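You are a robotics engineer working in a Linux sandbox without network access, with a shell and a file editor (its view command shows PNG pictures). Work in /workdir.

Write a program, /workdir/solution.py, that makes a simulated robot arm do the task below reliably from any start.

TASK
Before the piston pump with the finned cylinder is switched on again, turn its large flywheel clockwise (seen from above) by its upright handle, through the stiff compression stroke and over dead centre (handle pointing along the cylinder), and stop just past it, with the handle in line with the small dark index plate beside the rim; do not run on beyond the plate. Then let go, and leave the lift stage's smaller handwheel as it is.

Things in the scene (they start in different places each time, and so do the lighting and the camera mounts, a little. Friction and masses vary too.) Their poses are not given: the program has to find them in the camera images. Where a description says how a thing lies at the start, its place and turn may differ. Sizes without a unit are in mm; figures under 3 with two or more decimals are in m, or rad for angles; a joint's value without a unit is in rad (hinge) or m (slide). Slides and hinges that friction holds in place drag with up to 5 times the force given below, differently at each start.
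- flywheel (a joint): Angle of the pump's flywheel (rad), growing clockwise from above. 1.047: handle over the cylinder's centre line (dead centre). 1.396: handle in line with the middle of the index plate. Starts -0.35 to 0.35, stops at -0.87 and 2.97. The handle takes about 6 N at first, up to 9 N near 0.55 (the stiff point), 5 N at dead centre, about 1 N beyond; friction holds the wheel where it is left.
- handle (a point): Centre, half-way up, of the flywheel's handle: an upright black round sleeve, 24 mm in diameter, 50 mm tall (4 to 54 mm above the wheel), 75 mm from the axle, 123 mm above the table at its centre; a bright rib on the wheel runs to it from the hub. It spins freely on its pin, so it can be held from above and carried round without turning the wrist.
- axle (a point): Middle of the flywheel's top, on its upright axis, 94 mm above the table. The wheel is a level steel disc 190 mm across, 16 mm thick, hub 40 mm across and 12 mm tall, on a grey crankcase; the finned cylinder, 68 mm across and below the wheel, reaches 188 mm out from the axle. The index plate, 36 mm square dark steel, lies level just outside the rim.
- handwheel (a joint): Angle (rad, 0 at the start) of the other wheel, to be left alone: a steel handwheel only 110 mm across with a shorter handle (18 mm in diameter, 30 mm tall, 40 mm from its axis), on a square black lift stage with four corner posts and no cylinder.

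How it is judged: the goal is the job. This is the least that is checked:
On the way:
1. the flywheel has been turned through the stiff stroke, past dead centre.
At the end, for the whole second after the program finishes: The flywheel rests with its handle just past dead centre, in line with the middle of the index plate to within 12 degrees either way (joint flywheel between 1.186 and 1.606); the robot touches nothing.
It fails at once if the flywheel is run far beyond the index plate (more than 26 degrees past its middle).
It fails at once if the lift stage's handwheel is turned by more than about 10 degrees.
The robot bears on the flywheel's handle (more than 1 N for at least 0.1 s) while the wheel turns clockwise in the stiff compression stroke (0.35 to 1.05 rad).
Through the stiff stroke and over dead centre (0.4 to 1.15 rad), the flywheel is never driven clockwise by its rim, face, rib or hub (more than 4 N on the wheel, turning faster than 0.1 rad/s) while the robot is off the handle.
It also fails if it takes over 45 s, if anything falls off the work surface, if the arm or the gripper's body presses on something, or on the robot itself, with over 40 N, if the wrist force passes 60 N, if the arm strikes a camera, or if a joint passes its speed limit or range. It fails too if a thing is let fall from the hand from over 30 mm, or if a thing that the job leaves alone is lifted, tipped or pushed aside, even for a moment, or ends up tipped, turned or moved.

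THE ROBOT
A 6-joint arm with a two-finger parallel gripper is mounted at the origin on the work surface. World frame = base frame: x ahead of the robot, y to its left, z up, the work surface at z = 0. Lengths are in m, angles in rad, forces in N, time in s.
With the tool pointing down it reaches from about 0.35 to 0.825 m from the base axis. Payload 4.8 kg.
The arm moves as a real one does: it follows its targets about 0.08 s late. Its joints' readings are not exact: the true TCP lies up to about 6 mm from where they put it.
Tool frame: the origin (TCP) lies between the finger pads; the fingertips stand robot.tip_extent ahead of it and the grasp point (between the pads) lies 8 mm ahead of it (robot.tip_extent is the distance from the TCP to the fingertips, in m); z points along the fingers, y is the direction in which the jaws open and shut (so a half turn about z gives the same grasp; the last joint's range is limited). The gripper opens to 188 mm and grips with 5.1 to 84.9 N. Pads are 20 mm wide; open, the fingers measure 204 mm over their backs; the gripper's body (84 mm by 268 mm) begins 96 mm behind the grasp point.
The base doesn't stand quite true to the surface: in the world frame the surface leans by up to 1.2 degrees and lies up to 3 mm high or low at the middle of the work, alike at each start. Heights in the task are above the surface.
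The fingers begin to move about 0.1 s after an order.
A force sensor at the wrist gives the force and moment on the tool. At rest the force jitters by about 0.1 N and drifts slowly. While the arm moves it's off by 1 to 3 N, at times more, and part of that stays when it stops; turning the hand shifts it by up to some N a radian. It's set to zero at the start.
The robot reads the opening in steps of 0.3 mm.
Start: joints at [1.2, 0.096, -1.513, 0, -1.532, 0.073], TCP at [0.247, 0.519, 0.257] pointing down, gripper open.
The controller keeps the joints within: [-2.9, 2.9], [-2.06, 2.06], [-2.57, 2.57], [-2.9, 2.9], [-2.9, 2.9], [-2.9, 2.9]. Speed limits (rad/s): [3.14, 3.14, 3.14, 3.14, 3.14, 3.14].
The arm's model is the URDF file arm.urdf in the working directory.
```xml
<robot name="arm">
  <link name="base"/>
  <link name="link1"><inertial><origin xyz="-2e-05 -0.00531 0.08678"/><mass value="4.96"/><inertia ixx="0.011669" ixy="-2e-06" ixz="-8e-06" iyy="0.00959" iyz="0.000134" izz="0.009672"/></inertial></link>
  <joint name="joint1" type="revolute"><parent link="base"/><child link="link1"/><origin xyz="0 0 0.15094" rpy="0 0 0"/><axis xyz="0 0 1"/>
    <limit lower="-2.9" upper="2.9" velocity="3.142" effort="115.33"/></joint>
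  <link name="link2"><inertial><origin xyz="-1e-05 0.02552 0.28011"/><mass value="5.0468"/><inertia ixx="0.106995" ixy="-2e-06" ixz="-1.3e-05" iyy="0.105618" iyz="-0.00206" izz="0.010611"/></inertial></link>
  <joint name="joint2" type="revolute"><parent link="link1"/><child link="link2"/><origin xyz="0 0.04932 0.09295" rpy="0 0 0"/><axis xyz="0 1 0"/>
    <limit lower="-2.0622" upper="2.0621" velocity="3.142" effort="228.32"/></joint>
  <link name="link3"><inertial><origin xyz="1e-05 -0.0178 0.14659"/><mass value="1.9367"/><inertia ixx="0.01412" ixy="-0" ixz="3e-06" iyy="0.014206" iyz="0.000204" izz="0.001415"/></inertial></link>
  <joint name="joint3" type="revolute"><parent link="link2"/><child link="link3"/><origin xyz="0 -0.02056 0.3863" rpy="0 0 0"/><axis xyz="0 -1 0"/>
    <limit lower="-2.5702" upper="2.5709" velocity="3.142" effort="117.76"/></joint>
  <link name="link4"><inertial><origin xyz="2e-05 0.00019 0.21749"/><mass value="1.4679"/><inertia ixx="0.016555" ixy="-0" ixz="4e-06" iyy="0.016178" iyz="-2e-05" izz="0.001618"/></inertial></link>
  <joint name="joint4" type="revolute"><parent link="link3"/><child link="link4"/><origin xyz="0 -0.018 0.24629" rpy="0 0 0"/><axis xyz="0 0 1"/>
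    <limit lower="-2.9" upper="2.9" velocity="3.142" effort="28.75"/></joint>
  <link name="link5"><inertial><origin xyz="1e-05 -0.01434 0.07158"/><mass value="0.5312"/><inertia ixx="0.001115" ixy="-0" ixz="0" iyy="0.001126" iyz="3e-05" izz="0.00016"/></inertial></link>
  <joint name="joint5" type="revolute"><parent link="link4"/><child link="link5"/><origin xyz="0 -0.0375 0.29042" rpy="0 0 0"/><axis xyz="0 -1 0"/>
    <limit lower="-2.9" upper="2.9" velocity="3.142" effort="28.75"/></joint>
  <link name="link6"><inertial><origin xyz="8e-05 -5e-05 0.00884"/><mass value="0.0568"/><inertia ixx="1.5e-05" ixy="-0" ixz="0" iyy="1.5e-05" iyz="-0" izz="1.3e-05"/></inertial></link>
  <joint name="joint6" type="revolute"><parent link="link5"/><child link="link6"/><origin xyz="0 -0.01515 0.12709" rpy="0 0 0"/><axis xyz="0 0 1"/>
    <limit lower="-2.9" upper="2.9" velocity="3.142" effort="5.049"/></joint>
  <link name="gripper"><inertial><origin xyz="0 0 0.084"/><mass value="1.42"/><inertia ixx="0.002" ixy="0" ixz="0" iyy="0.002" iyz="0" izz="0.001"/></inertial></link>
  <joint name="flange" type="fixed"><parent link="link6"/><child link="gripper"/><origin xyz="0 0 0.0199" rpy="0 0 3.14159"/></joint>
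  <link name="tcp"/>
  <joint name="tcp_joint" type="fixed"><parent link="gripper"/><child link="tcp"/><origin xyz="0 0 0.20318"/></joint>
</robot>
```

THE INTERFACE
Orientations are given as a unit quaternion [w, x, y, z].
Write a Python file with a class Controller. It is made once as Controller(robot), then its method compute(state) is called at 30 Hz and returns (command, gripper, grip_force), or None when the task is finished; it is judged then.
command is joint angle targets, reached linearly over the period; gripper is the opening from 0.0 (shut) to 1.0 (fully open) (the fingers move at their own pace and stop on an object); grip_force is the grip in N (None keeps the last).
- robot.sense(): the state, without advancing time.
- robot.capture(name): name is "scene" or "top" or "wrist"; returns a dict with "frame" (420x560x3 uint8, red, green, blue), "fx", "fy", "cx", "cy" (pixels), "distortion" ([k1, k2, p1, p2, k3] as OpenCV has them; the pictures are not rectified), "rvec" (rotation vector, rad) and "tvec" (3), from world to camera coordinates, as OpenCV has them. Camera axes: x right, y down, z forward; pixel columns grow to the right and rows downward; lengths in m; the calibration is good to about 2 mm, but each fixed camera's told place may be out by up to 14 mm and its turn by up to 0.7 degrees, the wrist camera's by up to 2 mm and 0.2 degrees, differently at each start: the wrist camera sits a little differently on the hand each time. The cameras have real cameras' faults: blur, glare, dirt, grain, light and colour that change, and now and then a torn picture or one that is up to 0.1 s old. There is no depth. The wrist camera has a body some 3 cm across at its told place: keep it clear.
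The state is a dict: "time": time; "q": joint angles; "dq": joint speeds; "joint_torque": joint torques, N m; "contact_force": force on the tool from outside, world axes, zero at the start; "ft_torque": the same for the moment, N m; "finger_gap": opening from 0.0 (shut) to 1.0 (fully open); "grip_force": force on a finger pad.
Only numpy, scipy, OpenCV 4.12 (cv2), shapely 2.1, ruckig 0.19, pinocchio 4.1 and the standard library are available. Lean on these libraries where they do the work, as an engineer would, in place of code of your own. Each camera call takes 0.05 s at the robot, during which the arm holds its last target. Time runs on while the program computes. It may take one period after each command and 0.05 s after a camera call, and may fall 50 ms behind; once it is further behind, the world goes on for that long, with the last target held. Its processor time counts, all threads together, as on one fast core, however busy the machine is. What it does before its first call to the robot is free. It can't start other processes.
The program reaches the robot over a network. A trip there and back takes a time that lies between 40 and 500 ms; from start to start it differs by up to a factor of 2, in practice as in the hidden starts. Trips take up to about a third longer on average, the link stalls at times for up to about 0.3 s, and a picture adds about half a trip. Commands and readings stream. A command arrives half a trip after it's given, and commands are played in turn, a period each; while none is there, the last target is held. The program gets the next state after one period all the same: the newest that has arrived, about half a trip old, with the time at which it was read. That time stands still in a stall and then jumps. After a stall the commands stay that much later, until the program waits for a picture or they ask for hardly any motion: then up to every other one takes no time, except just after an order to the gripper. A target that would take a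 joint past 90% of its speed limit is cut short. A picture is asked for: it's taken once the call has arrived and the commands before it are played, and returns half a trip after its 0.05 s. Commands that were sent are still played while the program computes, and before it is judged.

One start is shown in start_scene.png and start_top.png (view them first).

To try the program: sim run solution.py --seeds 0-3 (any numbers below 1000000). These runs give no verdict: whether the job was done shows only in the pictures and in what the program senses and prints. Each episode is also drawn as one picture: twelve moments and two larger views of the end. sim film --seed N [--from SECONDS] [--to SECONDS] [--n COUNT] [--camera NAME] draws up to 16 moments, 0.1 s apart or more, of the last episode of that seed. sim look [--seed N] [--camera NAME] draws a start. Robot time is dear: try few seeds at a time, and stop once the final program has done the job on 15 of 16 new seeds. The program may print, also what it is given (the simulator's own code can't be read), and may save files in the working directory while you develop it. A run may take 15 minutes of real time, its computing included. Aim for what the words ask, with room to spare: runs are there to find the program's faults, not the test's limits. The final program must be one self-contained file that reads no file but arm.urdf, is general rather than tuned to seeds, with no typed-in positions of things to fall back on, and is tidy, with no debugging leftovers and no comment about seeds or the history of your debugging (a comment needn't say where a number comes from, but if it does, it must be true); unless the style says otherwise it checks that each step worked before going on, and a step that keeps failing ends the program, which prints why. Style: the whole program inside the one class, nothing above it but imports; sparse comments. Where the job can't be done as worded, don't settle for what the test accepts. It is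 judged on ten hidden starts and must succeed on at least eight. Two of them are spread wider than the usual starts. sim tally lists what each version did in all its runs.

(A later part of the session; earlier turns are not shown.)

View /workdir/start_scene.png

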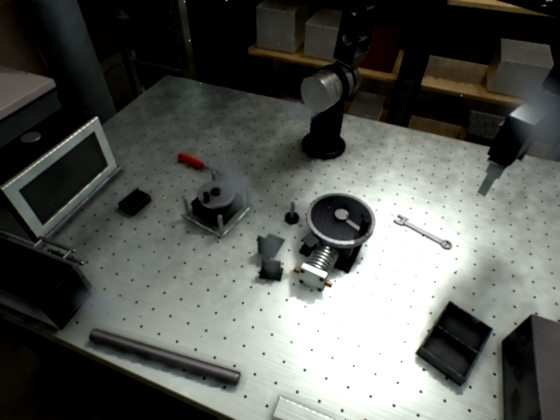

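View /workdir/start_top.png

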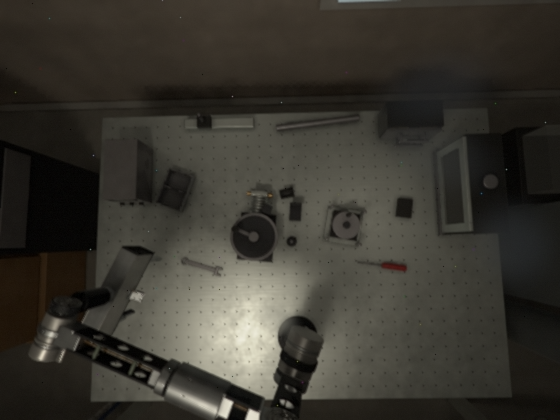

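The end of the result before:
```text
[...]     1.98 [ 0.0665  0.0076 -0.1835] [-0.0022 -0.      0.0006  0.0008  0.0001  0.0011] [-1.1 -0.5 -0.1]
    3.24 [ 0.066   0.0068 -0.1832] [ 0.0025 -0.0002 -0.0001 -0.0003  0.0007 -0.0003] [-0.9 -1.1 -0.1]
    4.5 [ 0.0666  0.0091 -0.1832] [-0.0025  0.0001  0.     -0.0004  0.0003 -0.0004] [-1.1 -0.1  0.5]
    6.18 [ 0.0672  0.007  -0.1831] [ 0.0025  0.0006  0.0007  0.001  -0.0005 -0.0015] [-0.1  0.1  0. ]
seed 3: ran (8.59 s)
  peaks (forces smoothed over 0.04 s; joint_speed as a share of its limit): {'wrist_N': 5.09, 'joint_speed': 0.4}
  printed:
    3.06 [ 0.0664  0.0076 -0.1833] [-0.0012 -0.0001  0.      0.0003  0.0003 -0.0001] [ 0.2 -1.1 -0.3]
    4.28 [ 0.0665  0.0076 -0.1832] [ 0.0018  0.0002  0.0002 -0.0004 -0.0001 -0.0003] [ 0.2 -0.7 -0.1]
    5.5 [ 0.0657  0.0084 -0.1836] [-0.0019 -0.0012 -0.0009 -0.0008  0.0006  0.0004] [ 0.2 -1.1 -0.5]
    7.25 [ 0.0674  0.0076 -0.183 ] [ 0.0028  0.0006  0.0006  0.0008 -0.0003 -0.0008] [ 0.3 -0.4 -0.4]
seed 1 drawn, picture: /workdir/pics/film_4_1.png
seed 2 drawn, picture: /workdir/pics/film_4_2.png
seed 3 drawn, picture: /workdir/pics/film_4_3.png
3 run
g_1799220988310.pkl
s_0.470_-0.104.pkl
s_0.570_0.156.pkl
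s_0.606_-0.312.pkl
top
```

```bash
cd /workdir; python3 -c "
import pickle,glob,cv2,numpy as np
rows=[]
for f in sorted(glob.glob('data/s_*')):
    d=pickle.load(open(f,'rb'));rows.append(np.hstack([w['frame'][:310,40:520,::-1] for w in d['w']]))
cv2.imwrite('/tmp/z.png',np.vstack(rows))"
```

View /tmp/z.png

View /workdir/pics/film_4_3.png

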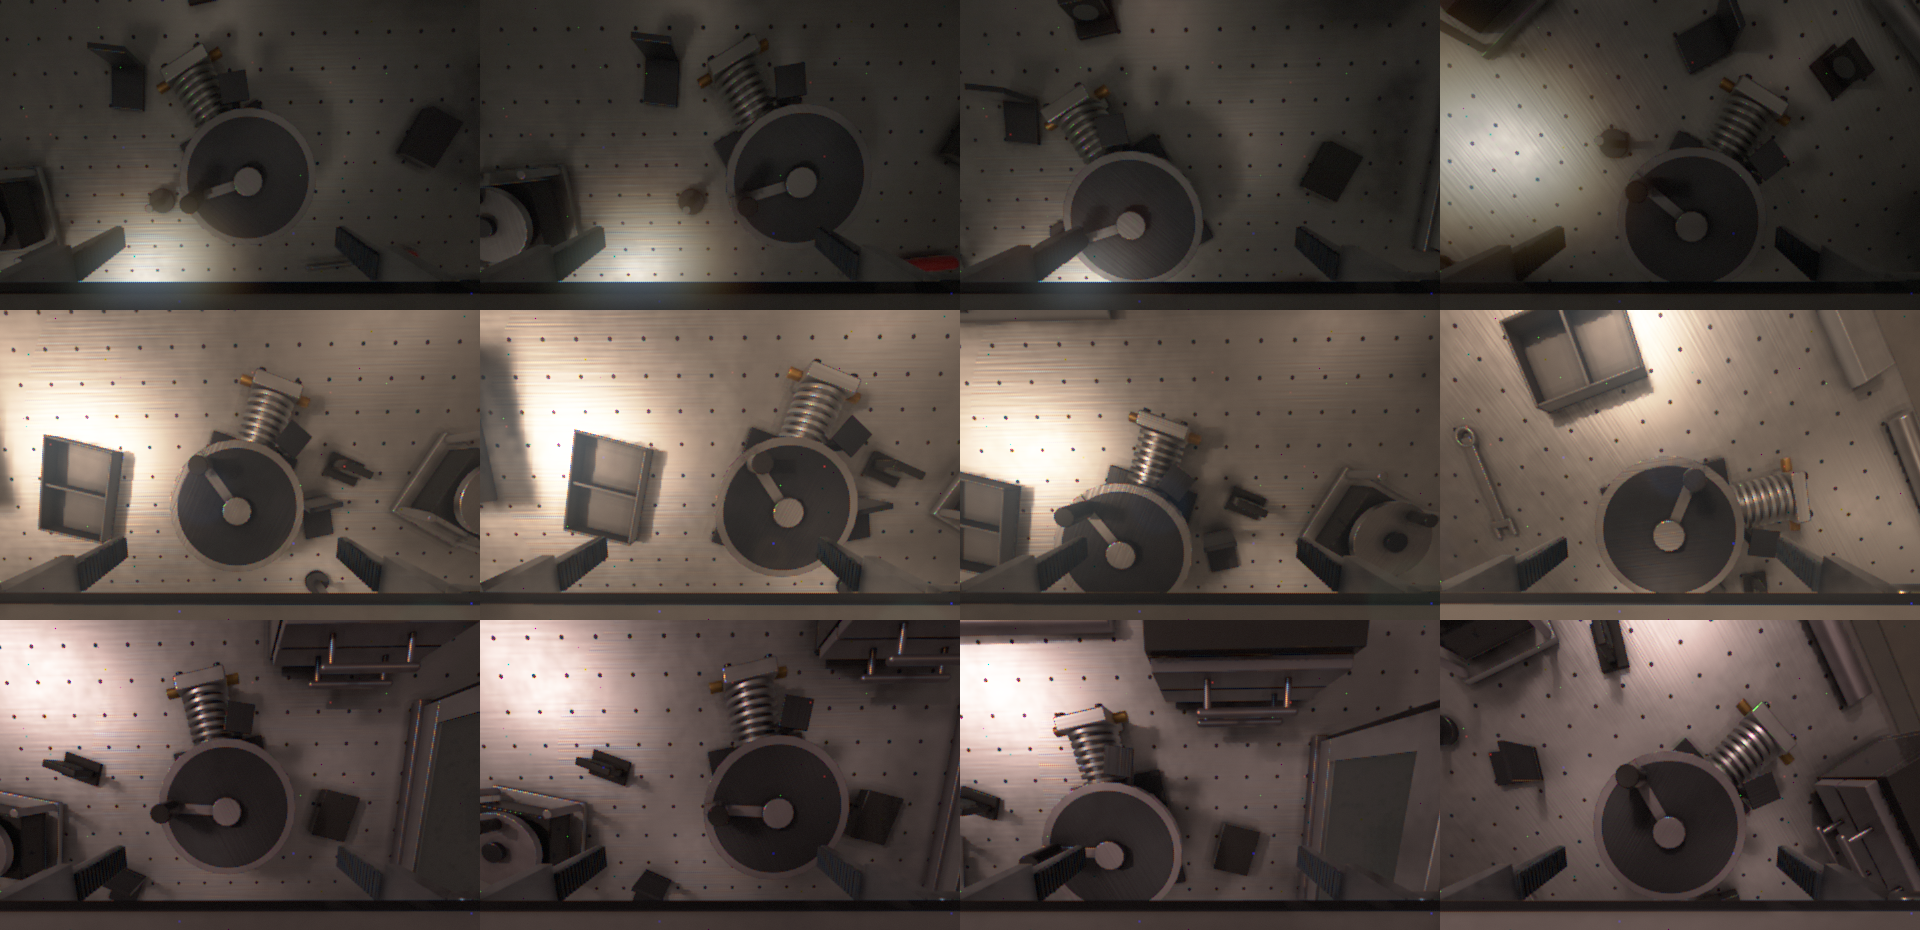

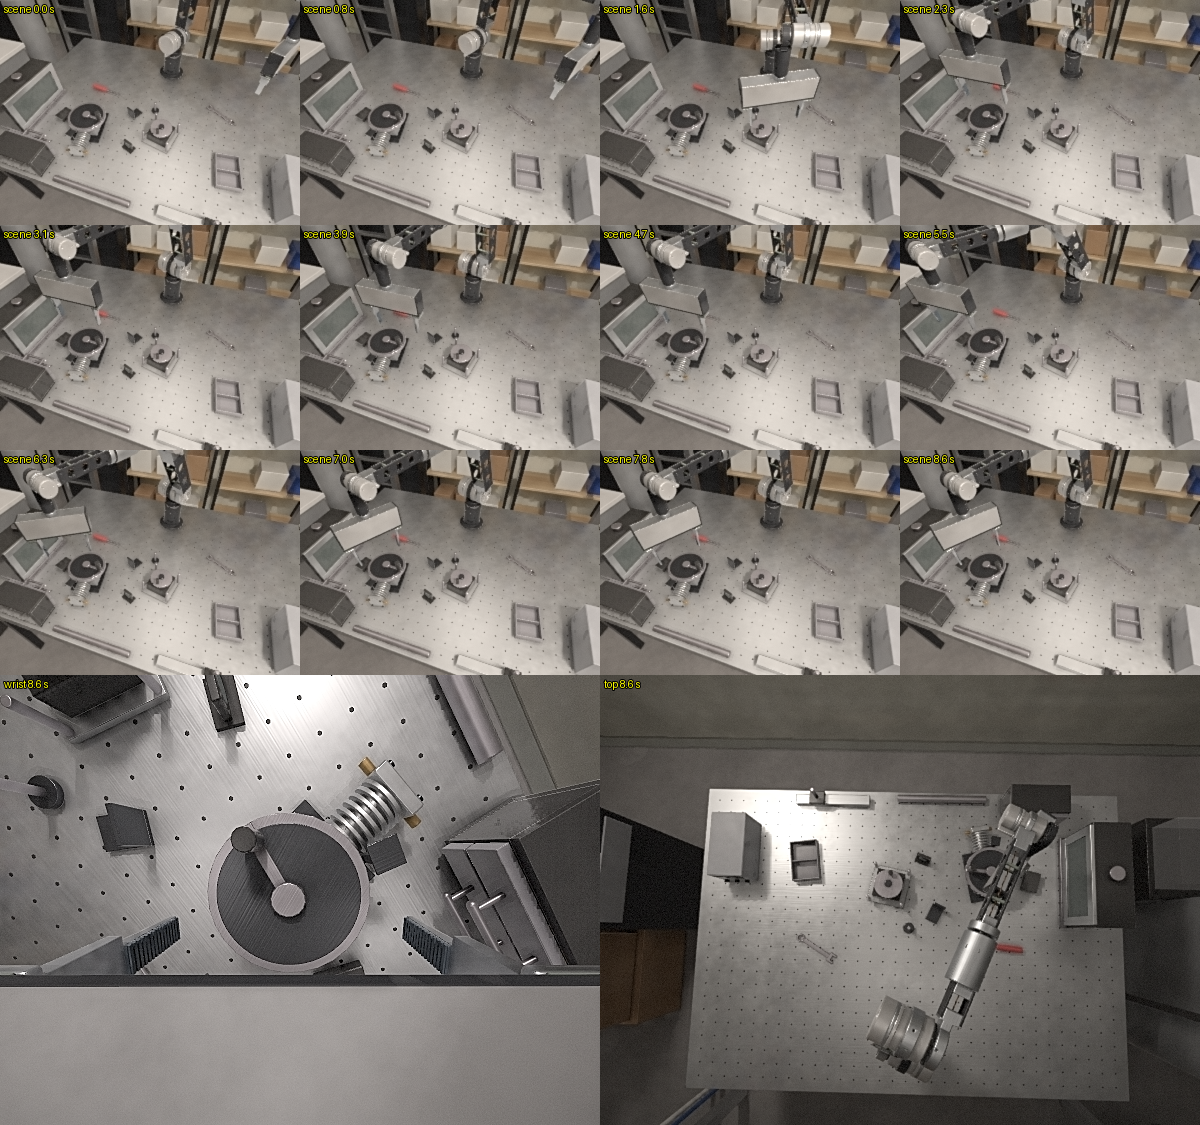

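```bash
cd /workdir; cat > dev/geo.py <<'E'
import pickle,glob,numpy as np,cv2
from scipy.optimize import least_squares
from scipy.ndimage import map_coordinates, gaussian_filter1d
np.set_printoptions(precision=4,suppress=True,linewidth=160)
def proj(c,P):
    K=np.array([[c['fx'],0,c['cx']],[0,c['fy'],c['cy']],[0,0,1]])
    return cv2.projectPoints(P.reshape(-1,3),c['rvec'],c['tvec'],K,c['distortion'])[0].reshape(*P.shape[:-1],2).astype('f4')
def samp(c,P):
    uv=proj(c,P); return cv2.remap(c['frame'].astype('f4'),uv[...,0],uv[...,1],cv2.INTER_CUBIC)
def polar(c,r,a,z):
    A,R=np.meshgrid(a,r,indexing='ij'); return np.stack([c[0]+R*np.cos(A),c[1]+R*np.sin(A),0*R+z],-1)
def grid(c,yaw,u,v,z):
    U,V=np.meshgrid(u,v,indexing='ij'); return np.stack([c[0]+U*np.cos(yaw)-V*np.sin(yaw),c[1]+U*np.sin(yaw)+V*np.cos(yaw),0*U+z],-1)
def circ(w,c,r0,z,sign,span):
    c=np.array(c,float)
    for sp in (span,span,.004):
        a=np.linspace(0,2*np.pi,120,endpoint=False); r=np.arange(r0-sp,r0+sp,.00025)
        g=np.log(samp(w,polar(c,r,a,z)).mean(2)+8); e=gaussian_filter1d(g,4,axis=1,order=1)*sign
        rr=r[e.argmax(1)]; p=c+rr[:,None]*np.c_[np.cos(a),np.sin(a)]
        s=least_squares(lambda x:np.linalg.norm(p-x[:2],axis=1)-x[2],[*c,r0],loss='cauchy',f_scale=.0007); c=s.x[:2]; r0=s.x[2]
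    return s.x,(abs(s.fun)<.001).mean()
if __name__=='__main__':
  rows=[]
  for f in sorted(glob.glob('data/s_*')):
    d=pickle.load(open(f,'rb')); print(f); row=[]
    for w in d['w']:
        x,q=circ(w,d['c'],.083,.094,1,.012); h,q2=circ(w,x[:2],.02,.106,-1,.006); o,q3=circ(w,x[:2],.095,.094,-1,.004)
        print(x,q,h,q2,o,q3)
        im=samp(w,grid(x,0,-np.arange(-.22,.11,.0007),-np.arange(-.16,.16,.0007),.094))
        row.append(np.clip(255*(im/np.percentile(im,98)).clip(0)**.7,0,255)[...,::-1])
    rows.append(np.hstack(row))
  cv2.imwrite('/tmp/z.png',np.vstack(rows))
E
python3 dev/geo.py
```

View /tmp/z.png

```text
data/s_0.470_-0.104.pkl
[ 0.4727 -0.1079  0.0767] 0.30833333333333335 [ 0.4754 -0.1114  0.0199] 0.3333333333333333 [ 0.4717 -0.1039  0.0971] 0.26666666666666666
[ 0.4828 -0.1198  0.0816] 0.4166666666666667 [ 0.4833 -0.1231  0.0195] 1.0 [ 0.4848 -0.123   0.094 ] 0.7
[ 0.481  -0.1235  0.0844] 0.9416666666666667 [ 0.4808 -0.1239  0.019 ] 0.9833333333333333 [ 0.4835 -0.1249  0.093 ] 0.6166666666666667
[ 0.4826 -0.1258  0.0846] 0.9 [ 0.4821 -0.1252  0.0195] 1.0 [ 0.4831 -0.1252  0.0942] 0.6
data/s_0.570_0.156.pkl
[0.5563 0.1519 0.0842] 0.9583333333333334 [0.556  0.1521 0.0196] 1.0 [0.5578 0.1499 0.093 ] 0.5
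[0.5568 0.1514 0.0843] 0.9333333333333333 [0.5565 0.1521 0.0194] 0.9833333333333333 [0.5586 0.151  0.0938] 0.5333333333333333
[0.555  0.1517 0.084 ] 0.6666666666666666 [0.5551 0.1515 0.0195] 1.0 [0.5557 0.1497 0.0936] 0.425
[0.5579 0.1503 0.0842] 0.8666666666666667 [0.5576 0.1507 0.0194] 1.0 [0.5595 0.1495 0.0935] 0.5333333333333333
data/s_0.606_-0.312.pkl
[ 0.6046 -0.3024  0.0849] 0.9583333333333334 [ 0.6044 -0.3023  0.0197] 0.975 [ 0.6062 -0.3036  0.0943] 0.5583333333333333
[ 0.6059 -0.3037  0.0851] 0.9166666666666666 [ 0.6055 -0.3031  0.0198] 1.0 [ 0.6069 -0.3042  0.095 ] 0.5583333333333333
[ 0.6021 -0.3014  0.0849] 0.775 [ 0.6026 -0.3016  0.0198] 0.9083333333333333 [ 0.6022 -0.3002  0.0966] 0.38333333333333336
[ 0.6051 -0.3039  0.0851] 0.95 [ 0.6049 -0.3035  0.0198] 1.0 [ 0.6064 -0.3048  0.0948] 0.5666666666666667
[ WARN:0@2.057] global loadsave.cpp:1063 imwrite_ Unsupported depth image for selected encoder is fallbacked to CV_8U.
```

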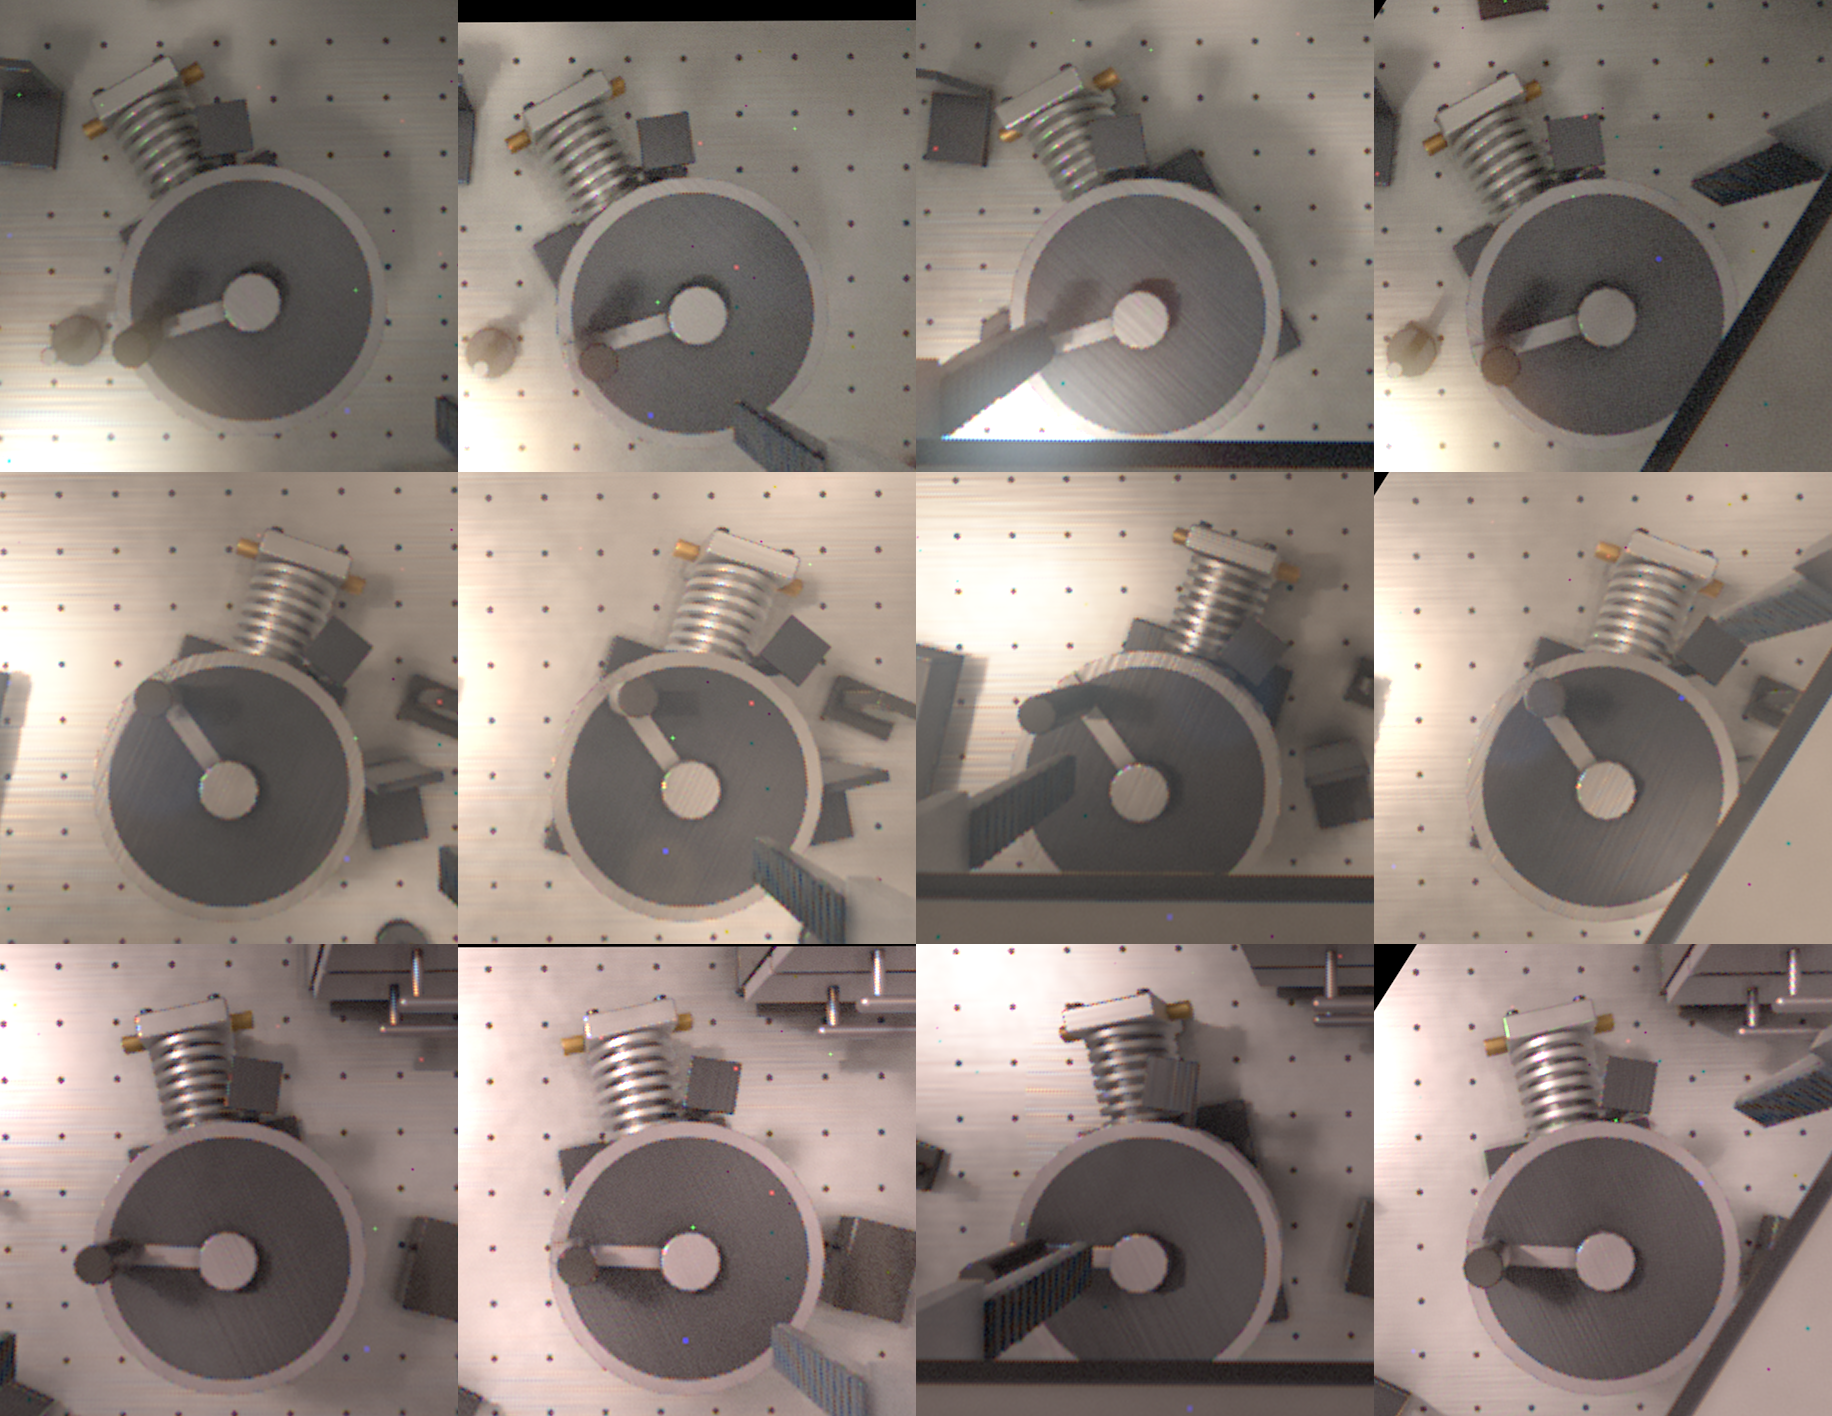

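```bash
cd /workdir; cat > dev/geo2.py <<'E'
import sys;sys.path.insert(0,'dev')
from geo import *
rows=[]
for f,yaw in zip(sorted(glob.glob('data/s_*')),(-0.0,0,0)):
    d=pickle.load(open(f,'rb')); row=[]
    c0={0.470:(.482,-.124)}.get(round(d['c'][0],3),d['c'])
    for w in d['w']:
        x,q=circ(w,c0,.084,.094,1,.012)
        # plate: search angle and radius
        best=[]
        k=np.arange(-.024,.0241,.0005)
        for a in np.radians(np.arange(-60,20,.5)):
            g=np.log(samp(w,grid(x,a,.123+np.arange(-.03,.0301,.001),np.arange(-.024,.0241,.001),.094)).mean(2)+8)
            for o in range(-6,7):
                p=g[6+o:55+o]
                s=(p[44:46,9:40].mean()-p[39:41,9:40].mean())+(p[9:40,3:5].mean()-p[9:40,8:10].mean())+(p[9:40,44:46].mean()-p[9:40,39:41].mean())
                best.append((s,a,o))
        s,a,o=max(best); print(round(s,2),np.degrees(a).round(1),o)
        im=samp(w,grid(x,a+.349,np.arange(.2,.08,-.0003),-np.arange(-.07,.07,.0003),.07))
        g=np.log(im.mean(2)+8)[:,200:266].mean(1)[120:320]; g=g-g.mean(); r=np.arange(200)*.3
        P=np.arange(8,16,.1); print('  pitch',P[np.argmax([abs((g*np.exp(2j*np.pi*r/p)).mean()) for p in P])])
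        row.append(np.clip(255*(im/np.percentile(im,98)).clip(0)**.7,0,255)[...,::-1].astype('u1'))
    rows.append(np.hstack(row))
cv2.imwrite('/tmp/z.png',np.vstack(rows))
E
python3 dev/geo2.py
```

View /tmp/z.png

```text
0.73 8.5 0
  pitch 11.099999999999989
1.58 9.0 0
  pitch 11.099999999999989
0.44 8.0 1
  pitch 11.099999999999989
1.02 8.5 -1
  pitch 11.099999999999989
1.36 -39.0 -1
  pitch 11.099999999999989
1.5 -38.5 -1
  pitch 11.099999999999989
0.88 -28.5 0
  pitch 9.999999999999993
1.08 -38.5 -2
  pitch 11.199999999999989
1.07 15.0 3
  pitch 10.199999999999992
1.73 -8.5 1
  pitch 11.199999999999989
1.25 8.0 6
  pitch 12.299999999999985
1.71 -8.5 1
  pitch 11.199999999999989
```

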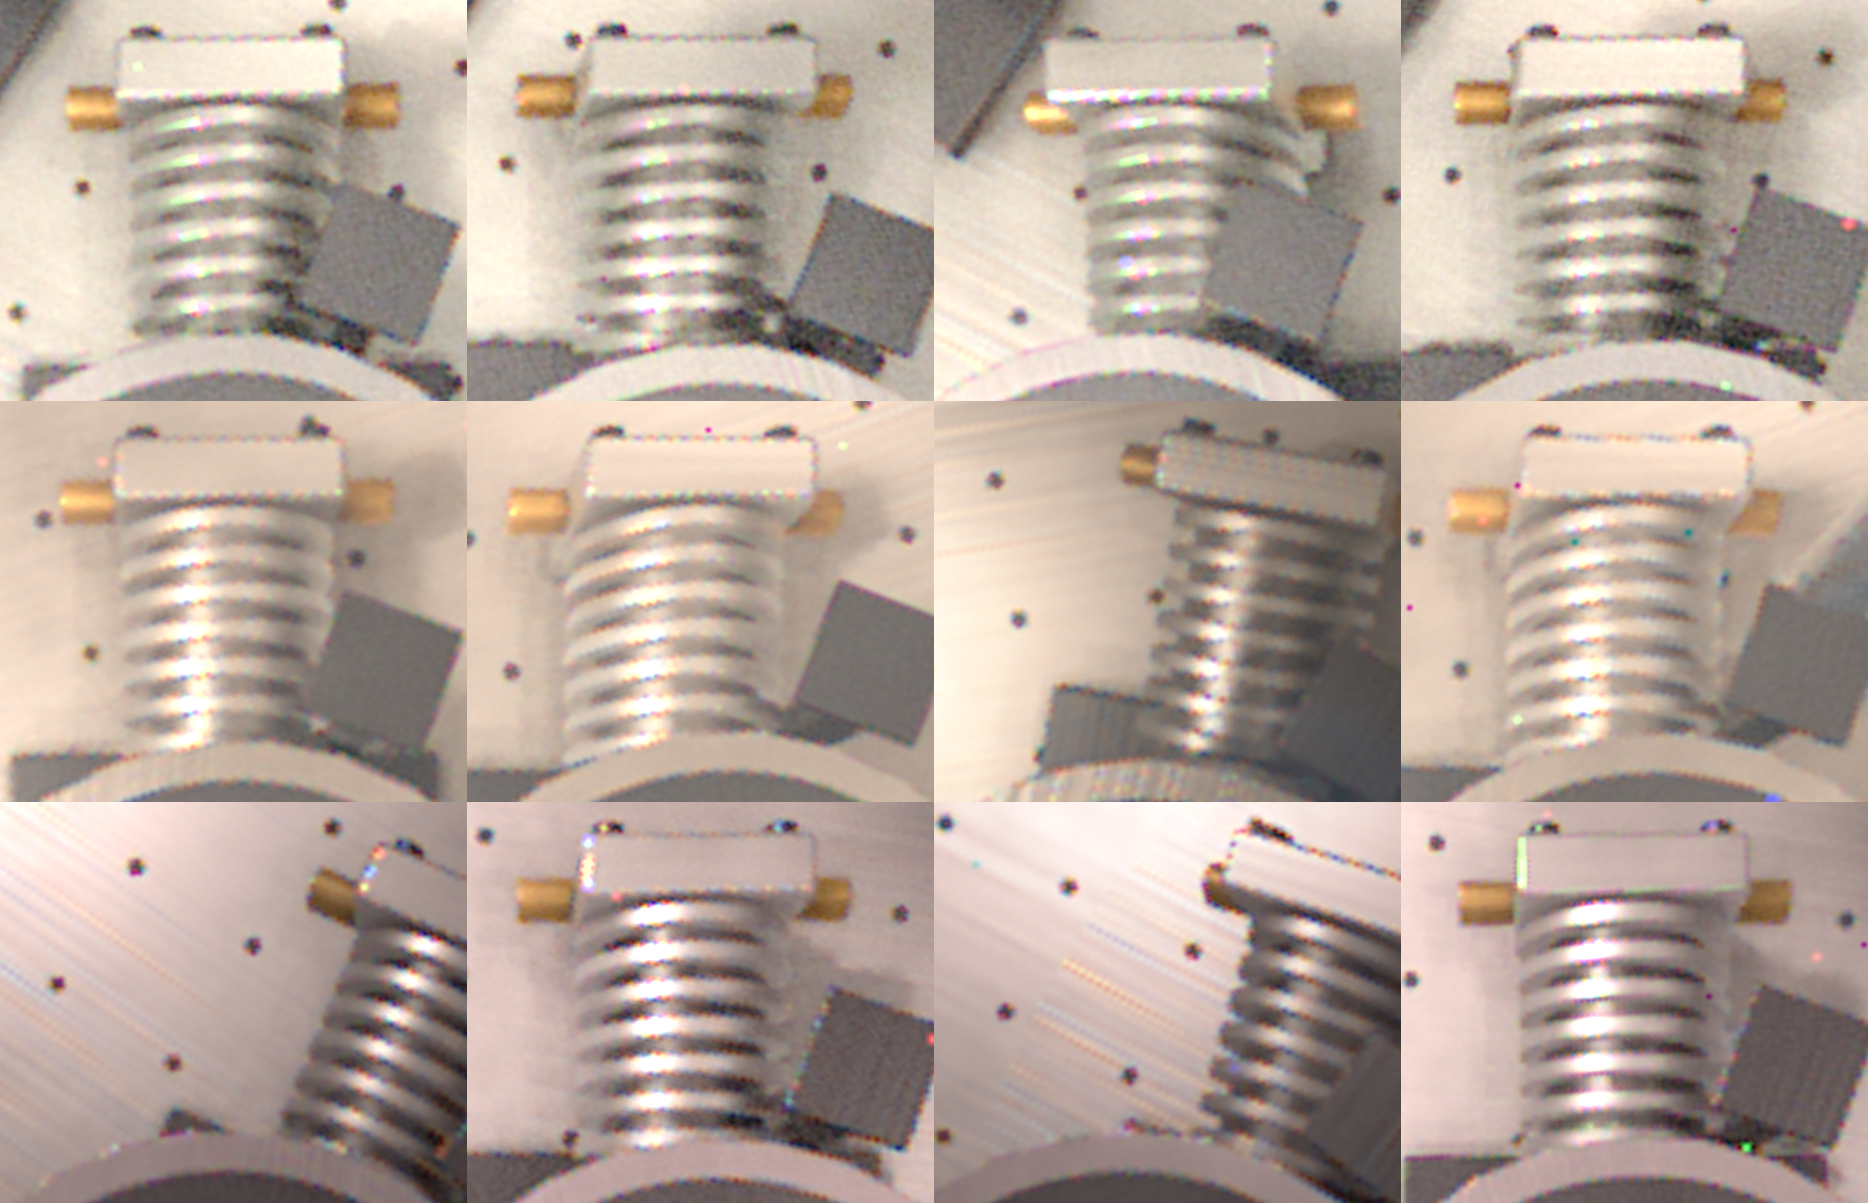

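```bash
cd /workdir; cat > solution.py <<'E'
from types import SimpleNamespace

import cv2
import numpy as np
import pinocchio as pin
import ruckig
from scipy.ndimage import gaussian_filter1d
from scipy.optimize import least_squares


class Controller:
    """Turns the pump's flywheel by its handle to the index plate.

    Directions are world angles, counter-clockwise from above. Steps are generators of commands.
    """

    class StepFailed(Exception):
        pass

    DT = 1 / 30
    FULL_GAP = 0.188
    CAMERA_AHEAD = 0.066

    WHEEL_Z = 0.094
    FACE_RADIUS = 0.085
    HUB_RADIUS = 0.020
    CRANK = 0.075
    HANDLE_WIDTH = 0.024
    PLATE_RADIUS = 0.123
    FIN_PITCH = 0.0111
    START_TO_CYLINDER = 1.047
    CYLINDER_TO_PLATE = 0.349

    # Heights of the TCP above the wheel's top.
    VIEW_HEIGHT = 0.135
    HOVER_HEIGHT = 0.105
    GRASP_HEIGHT = 0.039
    # Camera places relative to the axle: along the cylinder, and to its left.
    VIEWS = ((0.045, 0.035), (0.06, 0.01), (0.03, 0.015), (0.06, 0.045), (0.045, -0.01))

    APPROACH_GAP = 0.07
    GRIP = 20.0
    TOLERANCE = np.radians(4)
    LAST_RETRY_TIME = 28.0

    def __init__(self, robot):
        self.robot = robot
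        self.model = pin.buildModelFromUrdf("arm.urdf")
        self.data = self.model.createData()
        self.tcp = self.model.getFrameId("tcp")
        self.state = None
        self.q = None
        self.gap = self.FULL_GAP
        self.steps = self.run()

    def compute(self, state):
        self.state = state
        if self.q is None:
            self.q = np.array(state["q"])
        try:
            return next(self.steps, None)
        except self.StepFailed as why:
            print(f"Gave up: {why}")
            return None

    # The job

    def run(self):
        pump = yield from self.survey(self.find_pump())
        for _ in range(3):
            try:
                yield from self.turn(pump)
            except self.StepFailed as why:
                print(f"Turn interrupted: {why}")
            yield from self.let_go(pump)
            pump = yield from self.survey(pump)
            left = self.wrap(pump.handle - pump.plate)
            if abs(left) < self.TOLERANCE:
                print(f"Done: the handle is {np.degrees(-left):+.1f} degrees past the plate's middle")
                return
            if self.state["time"] > self.LAST_RETRY_TIME:
                break
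        raise self.StepFailed(f"the handle is {np.degrees(-left):+.1f} degrees past the plate's middle")

    def survey(self, pump):
        """Looks from one place after another until two readings agree."""
        readings, trouble = [], "the wrist pictures disagree"
        for along, left in self.VIEWS:
            cylinder = pump.plate + self.CYLINDER_TO_PLATE
            camera = self.offset(pump.axle, cylinder, along, left, self.VIEW_HEIGHT)
            bearing = np.arctan2(camera[1], camera[0])
            yaw = bearing + np.clip(self.wrap(cylinder - bearing), -2.3, 2.3)
            self.gap = self.FULL_GAP
            yield from self.move_joints(self.offset(camera, yaw, -self.CAMERA_AHEAD), yaw)
            yield from self.hold(0.3)
            try:
                pump = self.read_pump(self.picture("wrist"), pump.axle)
            except self.StepFailed as why:
                trouble = str(why)
                continue
            for other in readings:
                handle, plate = self.wrap(other.handle - pump.handle), self.wrap(other.plate - pump.plate)
                if np.linalg.norm(other.axle - pump.axle) < 0.006 and max(abs(handle), abs(plate)) < 0.05:
                    return SimpleNamespace(axle=(pump.axle + other.axle) / 2,
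                                           handle=pump.handle + handle / 2, plate=pump.plate + plate / 2)
            readings.append(pump)
        raise self.StepFailed(f"could not measure the pump: {trouble}")

    def turn(self, pump):
        # The jaws stay tangent to the handle's circle, so one pad pushes and the other holds back.
        sweep = self.wrap(pump.plate - pump.handle)
        bearing = np.arctan2(pump.axle[1], pump.axle[0])
        yaw = bearing + self.wrap(2 * (pump.handle + sweep / 2 - bearing)) / 2 - sweep / 2

        def pose(turned, height=self.GRASP_HEIGHT):
            return self.offset(pump.axle, pump.handle + turned, self.CRANK, 0, height), yaw + turned

        self.gap = self.APPROACH_GAP
        yield from self.move_joints(*pose(0, self.HOVER_HEIGHT))
        yield from self.settle()
        free = np.array(self.state["contact_force"])
        for height in self.profile(self.HOVER_HEIGHT, self.GRASP_HEIGHT, 0.06, 0.2):
            self.check_force(free, 15, "on the way down to the handle")
            yield self.command(self.ik(*pose(0, height)))
        yield from self.settle()
        self.check_force(free, 15, "beside the handle")

        self.gap = 0.0
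        yield from self.wait(self.holding, 3.0, "the fingers did not close on the handle")
        for turned in self.profile(0, sweep, 0.45, 0.8):
            self.check_force(free, 50, "while turning")
            if abs(self.opening() - self.HANDLE_WIDTH) > 0.012:
                raise self.StepFailed("the handle slipped from the fingers")
            yield self.command(self.ik(*pose(turned)))
        yield from self.settle()

    def let_go(self, pump):
        self.gap = self.APPROACH_GAP
        yield from self.wait(lambda: self.opening() > self.APPROACH_GAP - 0.015, 3.0, "the fingers did not open")
        tool = self.fk(self.q)
        x, y, z = tool.translation
        yaw = np.arctan2(tool.rotation[1, 0], tool.rotation[0, 0])
        for height in self.profile(z, pump.axle[2] + self.HOVER_HEIGHT, 0.15, 0.6):
            yield self.command(self.ik([x, y, height], yaw))

    # Motion

    def command(self, q):
        self.q = q
        return q, self.gap / self.FULL_GAP, self.GRIP

    def opening(self):
        return self.state["finger_gap"] * self.FULL_GAP

    def holding(self):
        return abs(self.opening() - self.HANDLE_WIDTH) < 0.004 and self.state["grip_force"] > self.GRIP / 2

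    def check_force(self, free, limit, where):
        force = np.linalg.norm(self.state["contact_force"] - free)
        if force > limit:
            raise self.StepFailed(f"met {force:.0f} N {where}")

    def hold(self, seconds):
        for _ in range(round(seconds / self.DT)):
            yield self.command(self.q)

    def wait(self, done, timeout, trouble):
        deadline = self.state["time"] + timeout
        while not done():
            if self.state["time"] > deadline:
                raise self.StepFailed(trouble)
            yield self.command(self.q)

    def settle(self):
        def arrived():
            return np.abs(self.state["q"] - self.q).max() < 0.015 and np.abs(self.state["dq"]).max() < 0.02

        yield from self.wait(arrived, 3.0, "the arm did not reach its target")

    def move_joints(self, position, yaw):
        start = self.q
        change = self.ik(position, yaw) - start
        span = max(np.abs(change * [1, 1, 1, 1, 1, 0.6]).max(), 1e-6)
        for gone in self.profile(0, span, 1.1, 2.0):
            yield self.command(start + change * gone / span)

    def profile(self, start, end, speed, acceleration):
        request = ruckig.InputParameter(1)
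        request.current_position, request.target_position = [start], [end]
        request.max_velocity, request.max_acceleration = [speed], [acceleration]
        request.max_jerk = [5 * acceleration]
        path = ruckig.Trajectory(1)
        ruckig.Ruckig(1).calculate(request, path)
        times = np.arange(self.DT, path.duration, self.DT)
        return [path.at_time(t)[0][0] for t in times] + [end]

    def fk(self, q):
        pin.framesForwardKinematics(self.model, self.data, q)
        return self.data.oMf[self.tcp].copy()

    def ik(self, position, yaw):
        c, s = np.cos(yaw), np.sin(yaw)
        down = np.array([[c, s, 0], [s, -c, 0], [0, 0, -1]])
        q = self.q.copy()
        q[0] = np.arctan2(position[1], position[0])
        q[5] = self.wrap(q[0] - yaw)
        for _ in range(60):
            tool = self.fk(q)
            error = np.r_[position - tool.translation, pin.log3(down @ tool.rotation.T)]
            if np.linalg.norm(error) < 1e-6:
                if np.all(np.abs(q) < self.model.upperPositionLimit - 0.03):
                    return q
                break
            jacobian = pin.computeFrameJacobian(self.model, self.data, q, self.tcp, pin.LOCAL_WORLD_ALIGNED)
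            step = np.linalg.lstsq(jacobian, error, rcond=1e-4)[0]
            q += step * min(1, 0.3 / np.abs(step).max())
        raise self.StepFailed(f"{np.round(position, 3)} is out of reach")

    # Vision

    def find_pump(self):
        for camera in ("top", "scene") * 3:
            view = self.picture(camera)
            axle, score = self.match_wheel(view, np.array([0.55, 0, self.WHEEL_Z]), 0.45, 0.75, 0.004)
            if score > 0.65:
                handle, _ = self.find_rib(view, axle)
                plate = handle - self.START_TO_CYLINDER - self.CYLINDER_TO_PLATE
                return SimpleNamespace(axle=axle, handle=handle, plate=plate)
        raise self.StepFailed("the fixed cameras show no flywheel")

    def read_pump(self, view, near):
        axle, score = self.match_wheel(view, near, 0.16, 0.16, 0.002)
        if score < 0.5:
            raise self.StepFailed("no flywheel under the hand")
        axle = self.fit_face(view, axle)
        handle, contrast = self.find_rib(view, axle)
        if contrast < 0.08:
            raise self.StepFailed("no rib on the wheel")
        plate = self.find_plate(view, axle, self.find_cylinder(view, axle))
        if not -0.6 < self.wrap(handle - plate) < 2.3:
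            raise self.StepFailed("the handle seems to be outside its range")
        return SimpleNamespace(axle=axle, handle=handle, plate=plate)

    def picture(self, camera):
        shot = self.robot.capture(camera)
        intrinsics = np.array([[shot["fx"], 0, shot["cx"]], [0, shot["fy"], shot["cy"]], [0, 0, 1]])
        grey = cv2.medianBlur(cv2.cvtColor(shot["frame"], cv2.COLOR_RGB2GRAY), 3)
        grey = cv2.undistort(grey, intrinsics, np.asarray(shot["distortion"], float))
        rotation = cv2.Rodrigues(np.asarray(shot["rvec"], float))[0]
        return SimpleNamespace(image=np.log(grey.astype(np.float32) + 6),
                               projection=intrinsics @ np.c_[rotation, shot["tvec"]],
                               eye=-rotation.T @ shot["tvec"])

    def sample(self, view, origin, directions, along, across, up=0.0):
        """Log brightness on level grids turned about the origin, indexed [direction, along, across]."""
        points = self.offset(origin, *np.meshgrid(directions, along, across, indexing="ij"), up)
        pixels = cv2.perspectiveTransform(points.reshape(len(points), -1, 3), view.projection)
        values = cv2.remap(view.image, pixels.astype(np.float32), None, cv2.INTER_LINEAR,
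                           borderMode=cv2.BORDER_REPLICATE)
        return values.reshape(points.shape[:3])

    def match_wheel(self, view, middle, half_x, half_y, step):
        """Best place for a dark face with a bright hub and rim."""
        xs, ys = np.arange(-half_x, half_x, step), np.arange(-half_y, half_y, step)
        plane = np.vstack([self.sample(view, middle, [0], part, ys)[0] for part in np.array_split(xs, 4)])
        half = round(0.096 / step)
        radius = step * np.hypot(*np.mgrid[-half:half + 1, -half:half + 1])
        bright = (radius < self.HUB_RADIUS) | (radius > self.FACE_RADIUS - 0.001)
        template = cv2.GaussianBlur(bright.astype(np.float32), (0, 0), 0.8)
        scores = cv2.matchTemplate(plane, template, cv2.TM_CCOEFF_NORMED, mask=(radius < 0.094).astype(np.float32))
        scores[~(np.abs(scores) <= 1)] = 0
        i, j = np.unravel_index(scores.argmax(), scores.shape)
        return middle + [xs[i + half], ys[j + half], 0], scores[i, j]

    def fit_face(self, view, axle):
        """Fits the edge of the dark face; its apparent size gives the wheel's height."""
        directions = np.linspace(-np.pi, np.pi, 180, endpoint=False)
        for span in (0.008, 0.004):
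            radii = self.FACE_RADIUS + np.arange(-span, span, 0.00025)
            rays = self.sample(view, axle, directions, radii, [0])[..., 0]
            edge = radii[gaussian_filter1d(rays, 4, axis=1, order=1).argmax(axis=1)]
            points = self.offset(axle, directions, edge)[:, :2]
            fit = least_squares(lambda c: np.linalg.norm(points - c[:2], axis=1) - c[2],
                                [*axle[:2], np.median(edge)], loss="cauchy", f_scale=0.0007)
            axle = view.eye + (np.r_[fit.x[:2], axle[2]] - view.eye) * self.FACE_RADIUS / fit.x[2]
        if np.mean(np.abs(fit.fun) < 0.0012) < 0.6 or abs(axle[2] - self.WHEEL_Z) > 0.02:
            raise self.StepFailed("the wheel's edge does not fit a circle of its size")
        return axle

    def find_rib(self, view, axle):
        directions = np.radians(np.arange(-180, 180, 0.5))
        across = [-0.0105, -0.0085, -0.0055, -0.0035, 0.0035, 0.0055, 0.0085, 0.0105]
        strips = self.sample(view, axle, directions, np.arange(0.028, 0.057, 0.002), across, 0.004)
        bands = strips.reshape(*strips.shape[:2], 4, 2).mean(axis=3)
        edges = np.median(bands[..., [1, 2]] - bands[..., [0, 3]], axis=1)
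        return self.peak(directions, edges.mean(axis=1))

    def find_cylinder(self, view, axle):
        directions = np.radians(np.arange(-180, 180, 2))
        along = 0.108 + np.arange(40) * self.FIN_PITCH / 8
        strips = self.sample(view, axle, directions, along, np.arange(-0.02, 0.021, 0.002), -0.026)
        wave = np.hanning(len(along)) * np.exp(2j * np.pi * along / self.FIN_PITCH)
        fins = np.einsum("dac,a->d", strips - strips.mean(axis=1, keepdims=True), wave)
        direction, strength = self.peak(directions, np.abs(fins) / strips[0].size)
        if strength < 0.008:
            raise self.StepFailed("no finned cylinder beside the wheel")
        return direction

    def find_plate(self, view, axle, cylinder):
        """An evenly dark square with brighter things beyond its sides and its outer edge."""
        directions = cylinder - self.CYLINDER_TO_PLATE + np.radians(np.arange(-12, 12.1, 0.25))
        grid = np.linspace(-0.022, 0.022, 45)
        patches = self.sample(view, axle, directions, self.PLATE_RADIUS + grid, grid)
        steps = [patches[:, -3:, 7:-7].mean(axis=1) - patches[:, -8:-5, 7:-7].mean(axis=1),
                 patches[:, 7:-7, -3:].mean(axis=2) - patches[:, 7:-7, -8:-5].mean(axis=2),
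                 patches[:, 7:-7, :3].mean(axis=2) - patches[:, 7:-7, 5:8].mean(axis=2)]
        scores = np.mean(steps, axis=(0, 2)) - patches[:, 7:-7, 7:-7].std(axis=(1, 2))
        direction, score = self.peak(directions, scores)
        if score < 0.04 or scores.argmax() in (0, len(scores) - 1):
            raise self.StepFailed("no index plate beside the cylinder")
        return direction

    # Geometry

    def peak(self, directions, scores):
        """Centre and height of the highest peak."""
        best = scores.argmax()
        offsets = self.wrap(directions - directions[best])
        weights = np.maximum(scores - scores[best] + 0.3 * abs(scores[best]), 0) * (np.abs(offsets) < 0.25)
        return directions[best] + np.average(offsets, weights=weights + 1e-12), scores[best]

    @staticmethod
    def offset(origin, direction, along, across=0.0, up=0.0):
        c, s = np.cos(direction), np.sin(direction)
        return origin + np.stack(np.broadcast_arrays(c * along - s * across, s * along + c * across, up), axis=-1)

    @staticmethod
    def wrap(angle):
        return (angle + np.pi) % (2 * np.pi) - np.pi
E
cat > dev/off.py <<'E'
import sys,pickle,glob,time,numpy as np,cv2
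sys.path.insert(0,'.')
from solution import Controller
np.set_printoptions(precision=4,suppress=True,linewidth=160)
class R:
    def capture(s,n): return s.shot
r=R();c=Controller(r)
pk=[];op=c.peak
def peak(d,s):
    o=op(d,s); far=abs(c.wrap(d-o[0]))>(.4 if np.ptp(d)>1 else .1); pk.append('%.1f(%.3f/%.3f)'%(np.degrees(o[0]),o[1],s[far].max())); return o
c.peak=peak
if __name__=='__main__':
  for f in sorted(glob.glob('data/s_*')):
    d=pickle.load(open(f,'rb')); print(f)
    for n in ('top','scene'):
        r.shot=d[n]; t=time.process_time(); v=c.picture(n); a,s=c.match_wheel(v,np.array([.55,0,.094]),.45,.75,.004); print(n,a,s,np.degrees(c.find_rib(v,a)[0]),time.process_time()-t)
    for w in d['w']:
        r.shot=w; pk.clear(); t=time.process_time()
        try: p=c.read_pump(c.picture(''),a); print(p.axle,pk,round(time.process_time()-t,3))
        except c.StepFailed as e: print(e,pk)
E
python3 dev/off.py
```

```text
data/s_0.470_-0.104.pkl
top [ 0.468 -0.106  0.094] 0.9238982 104.91186377055003 0.03876352500000002
scene [ 0.492 -0.118  0.094] 0.8265359 101.31059949073246 0.032937481000000046
[ 0.4827 -0.1235  0.0923] ['108.1(0.607/0.036)', '31.2(0.052/0.004)', '8.9(0.216/0.073)'] 0.061
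[ 0.4838 -0.1243  0.0926] ['107.6(0.677/0.040)', '31.9(0.068/0.009)', '9.0(0.457/-0.076)'] 0.056
no flywheel under the hand []
[ 0.4825 -0.1263  0.0927] ['107.6(0.725/0.060)', '31.3(0.068/0.009)', '8.8(0.333/-0.026)'] 0.055
data/s_0.570_0.156.pkl
top [0.568 0.154 0.094] 0.8607542 35.17207351370214 0.031922652999999857
scene [0.556 0.162 0.094] 0.8098014 31.6691133831937 0.03221557999999991
[0.5558 0.152  0.0909] ['35.4(0.597/0.015)', '-16.5(0.049/0.012)', '-38.7(0.416/-0.009)'] 0.056
[0.5563 0.1507 0.0915] ['36.0(0.658/0.016)', '-13.3(0.050/0.026)', '-38.5(0.490/-0.052)'] 0.061
[0.5536 0.153  0.0899] ['35.0(0.626/0.009)', '-18.5(0.047/0.007)', '-32.2(0.059/-0.021)'] 0.052
[0.5574 0.1497 0.0916] ['35.7(0.638/0.018)', '-13.7(0.048/0.009)', '-38.5(0.320/-0.063)'] 0.047
data/s_0.606_-0.312.pkl
top [ 0.604 -0.314  0.094] 0.91689646 86.3622309350884 0.02894453100000005
scene [ 0.608 -0.298  0.094] 0.8331834 84.13902324870784 0.031649853000000006
[ 0.6046 -0.3024  0.0937] ['86.8(0.785/0.032)', '13.1(0.089/0.010)', '-8.7(0.288/0.069)'] 0.058
[ 0.6059 -0.3037  0.0943] ['87.3(0.840/0.034)', '14.6(0.108/0.023)', '-8.4(0.498/-0.043)'] 0.06
no flywheel under the hand []
[ 0.6052 -0.3038  0.0945] ['87.2(0.884/0.080)', '14.0(0.094/0.014)', '-8.5(0.495/-0.028)'] 0.057
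```

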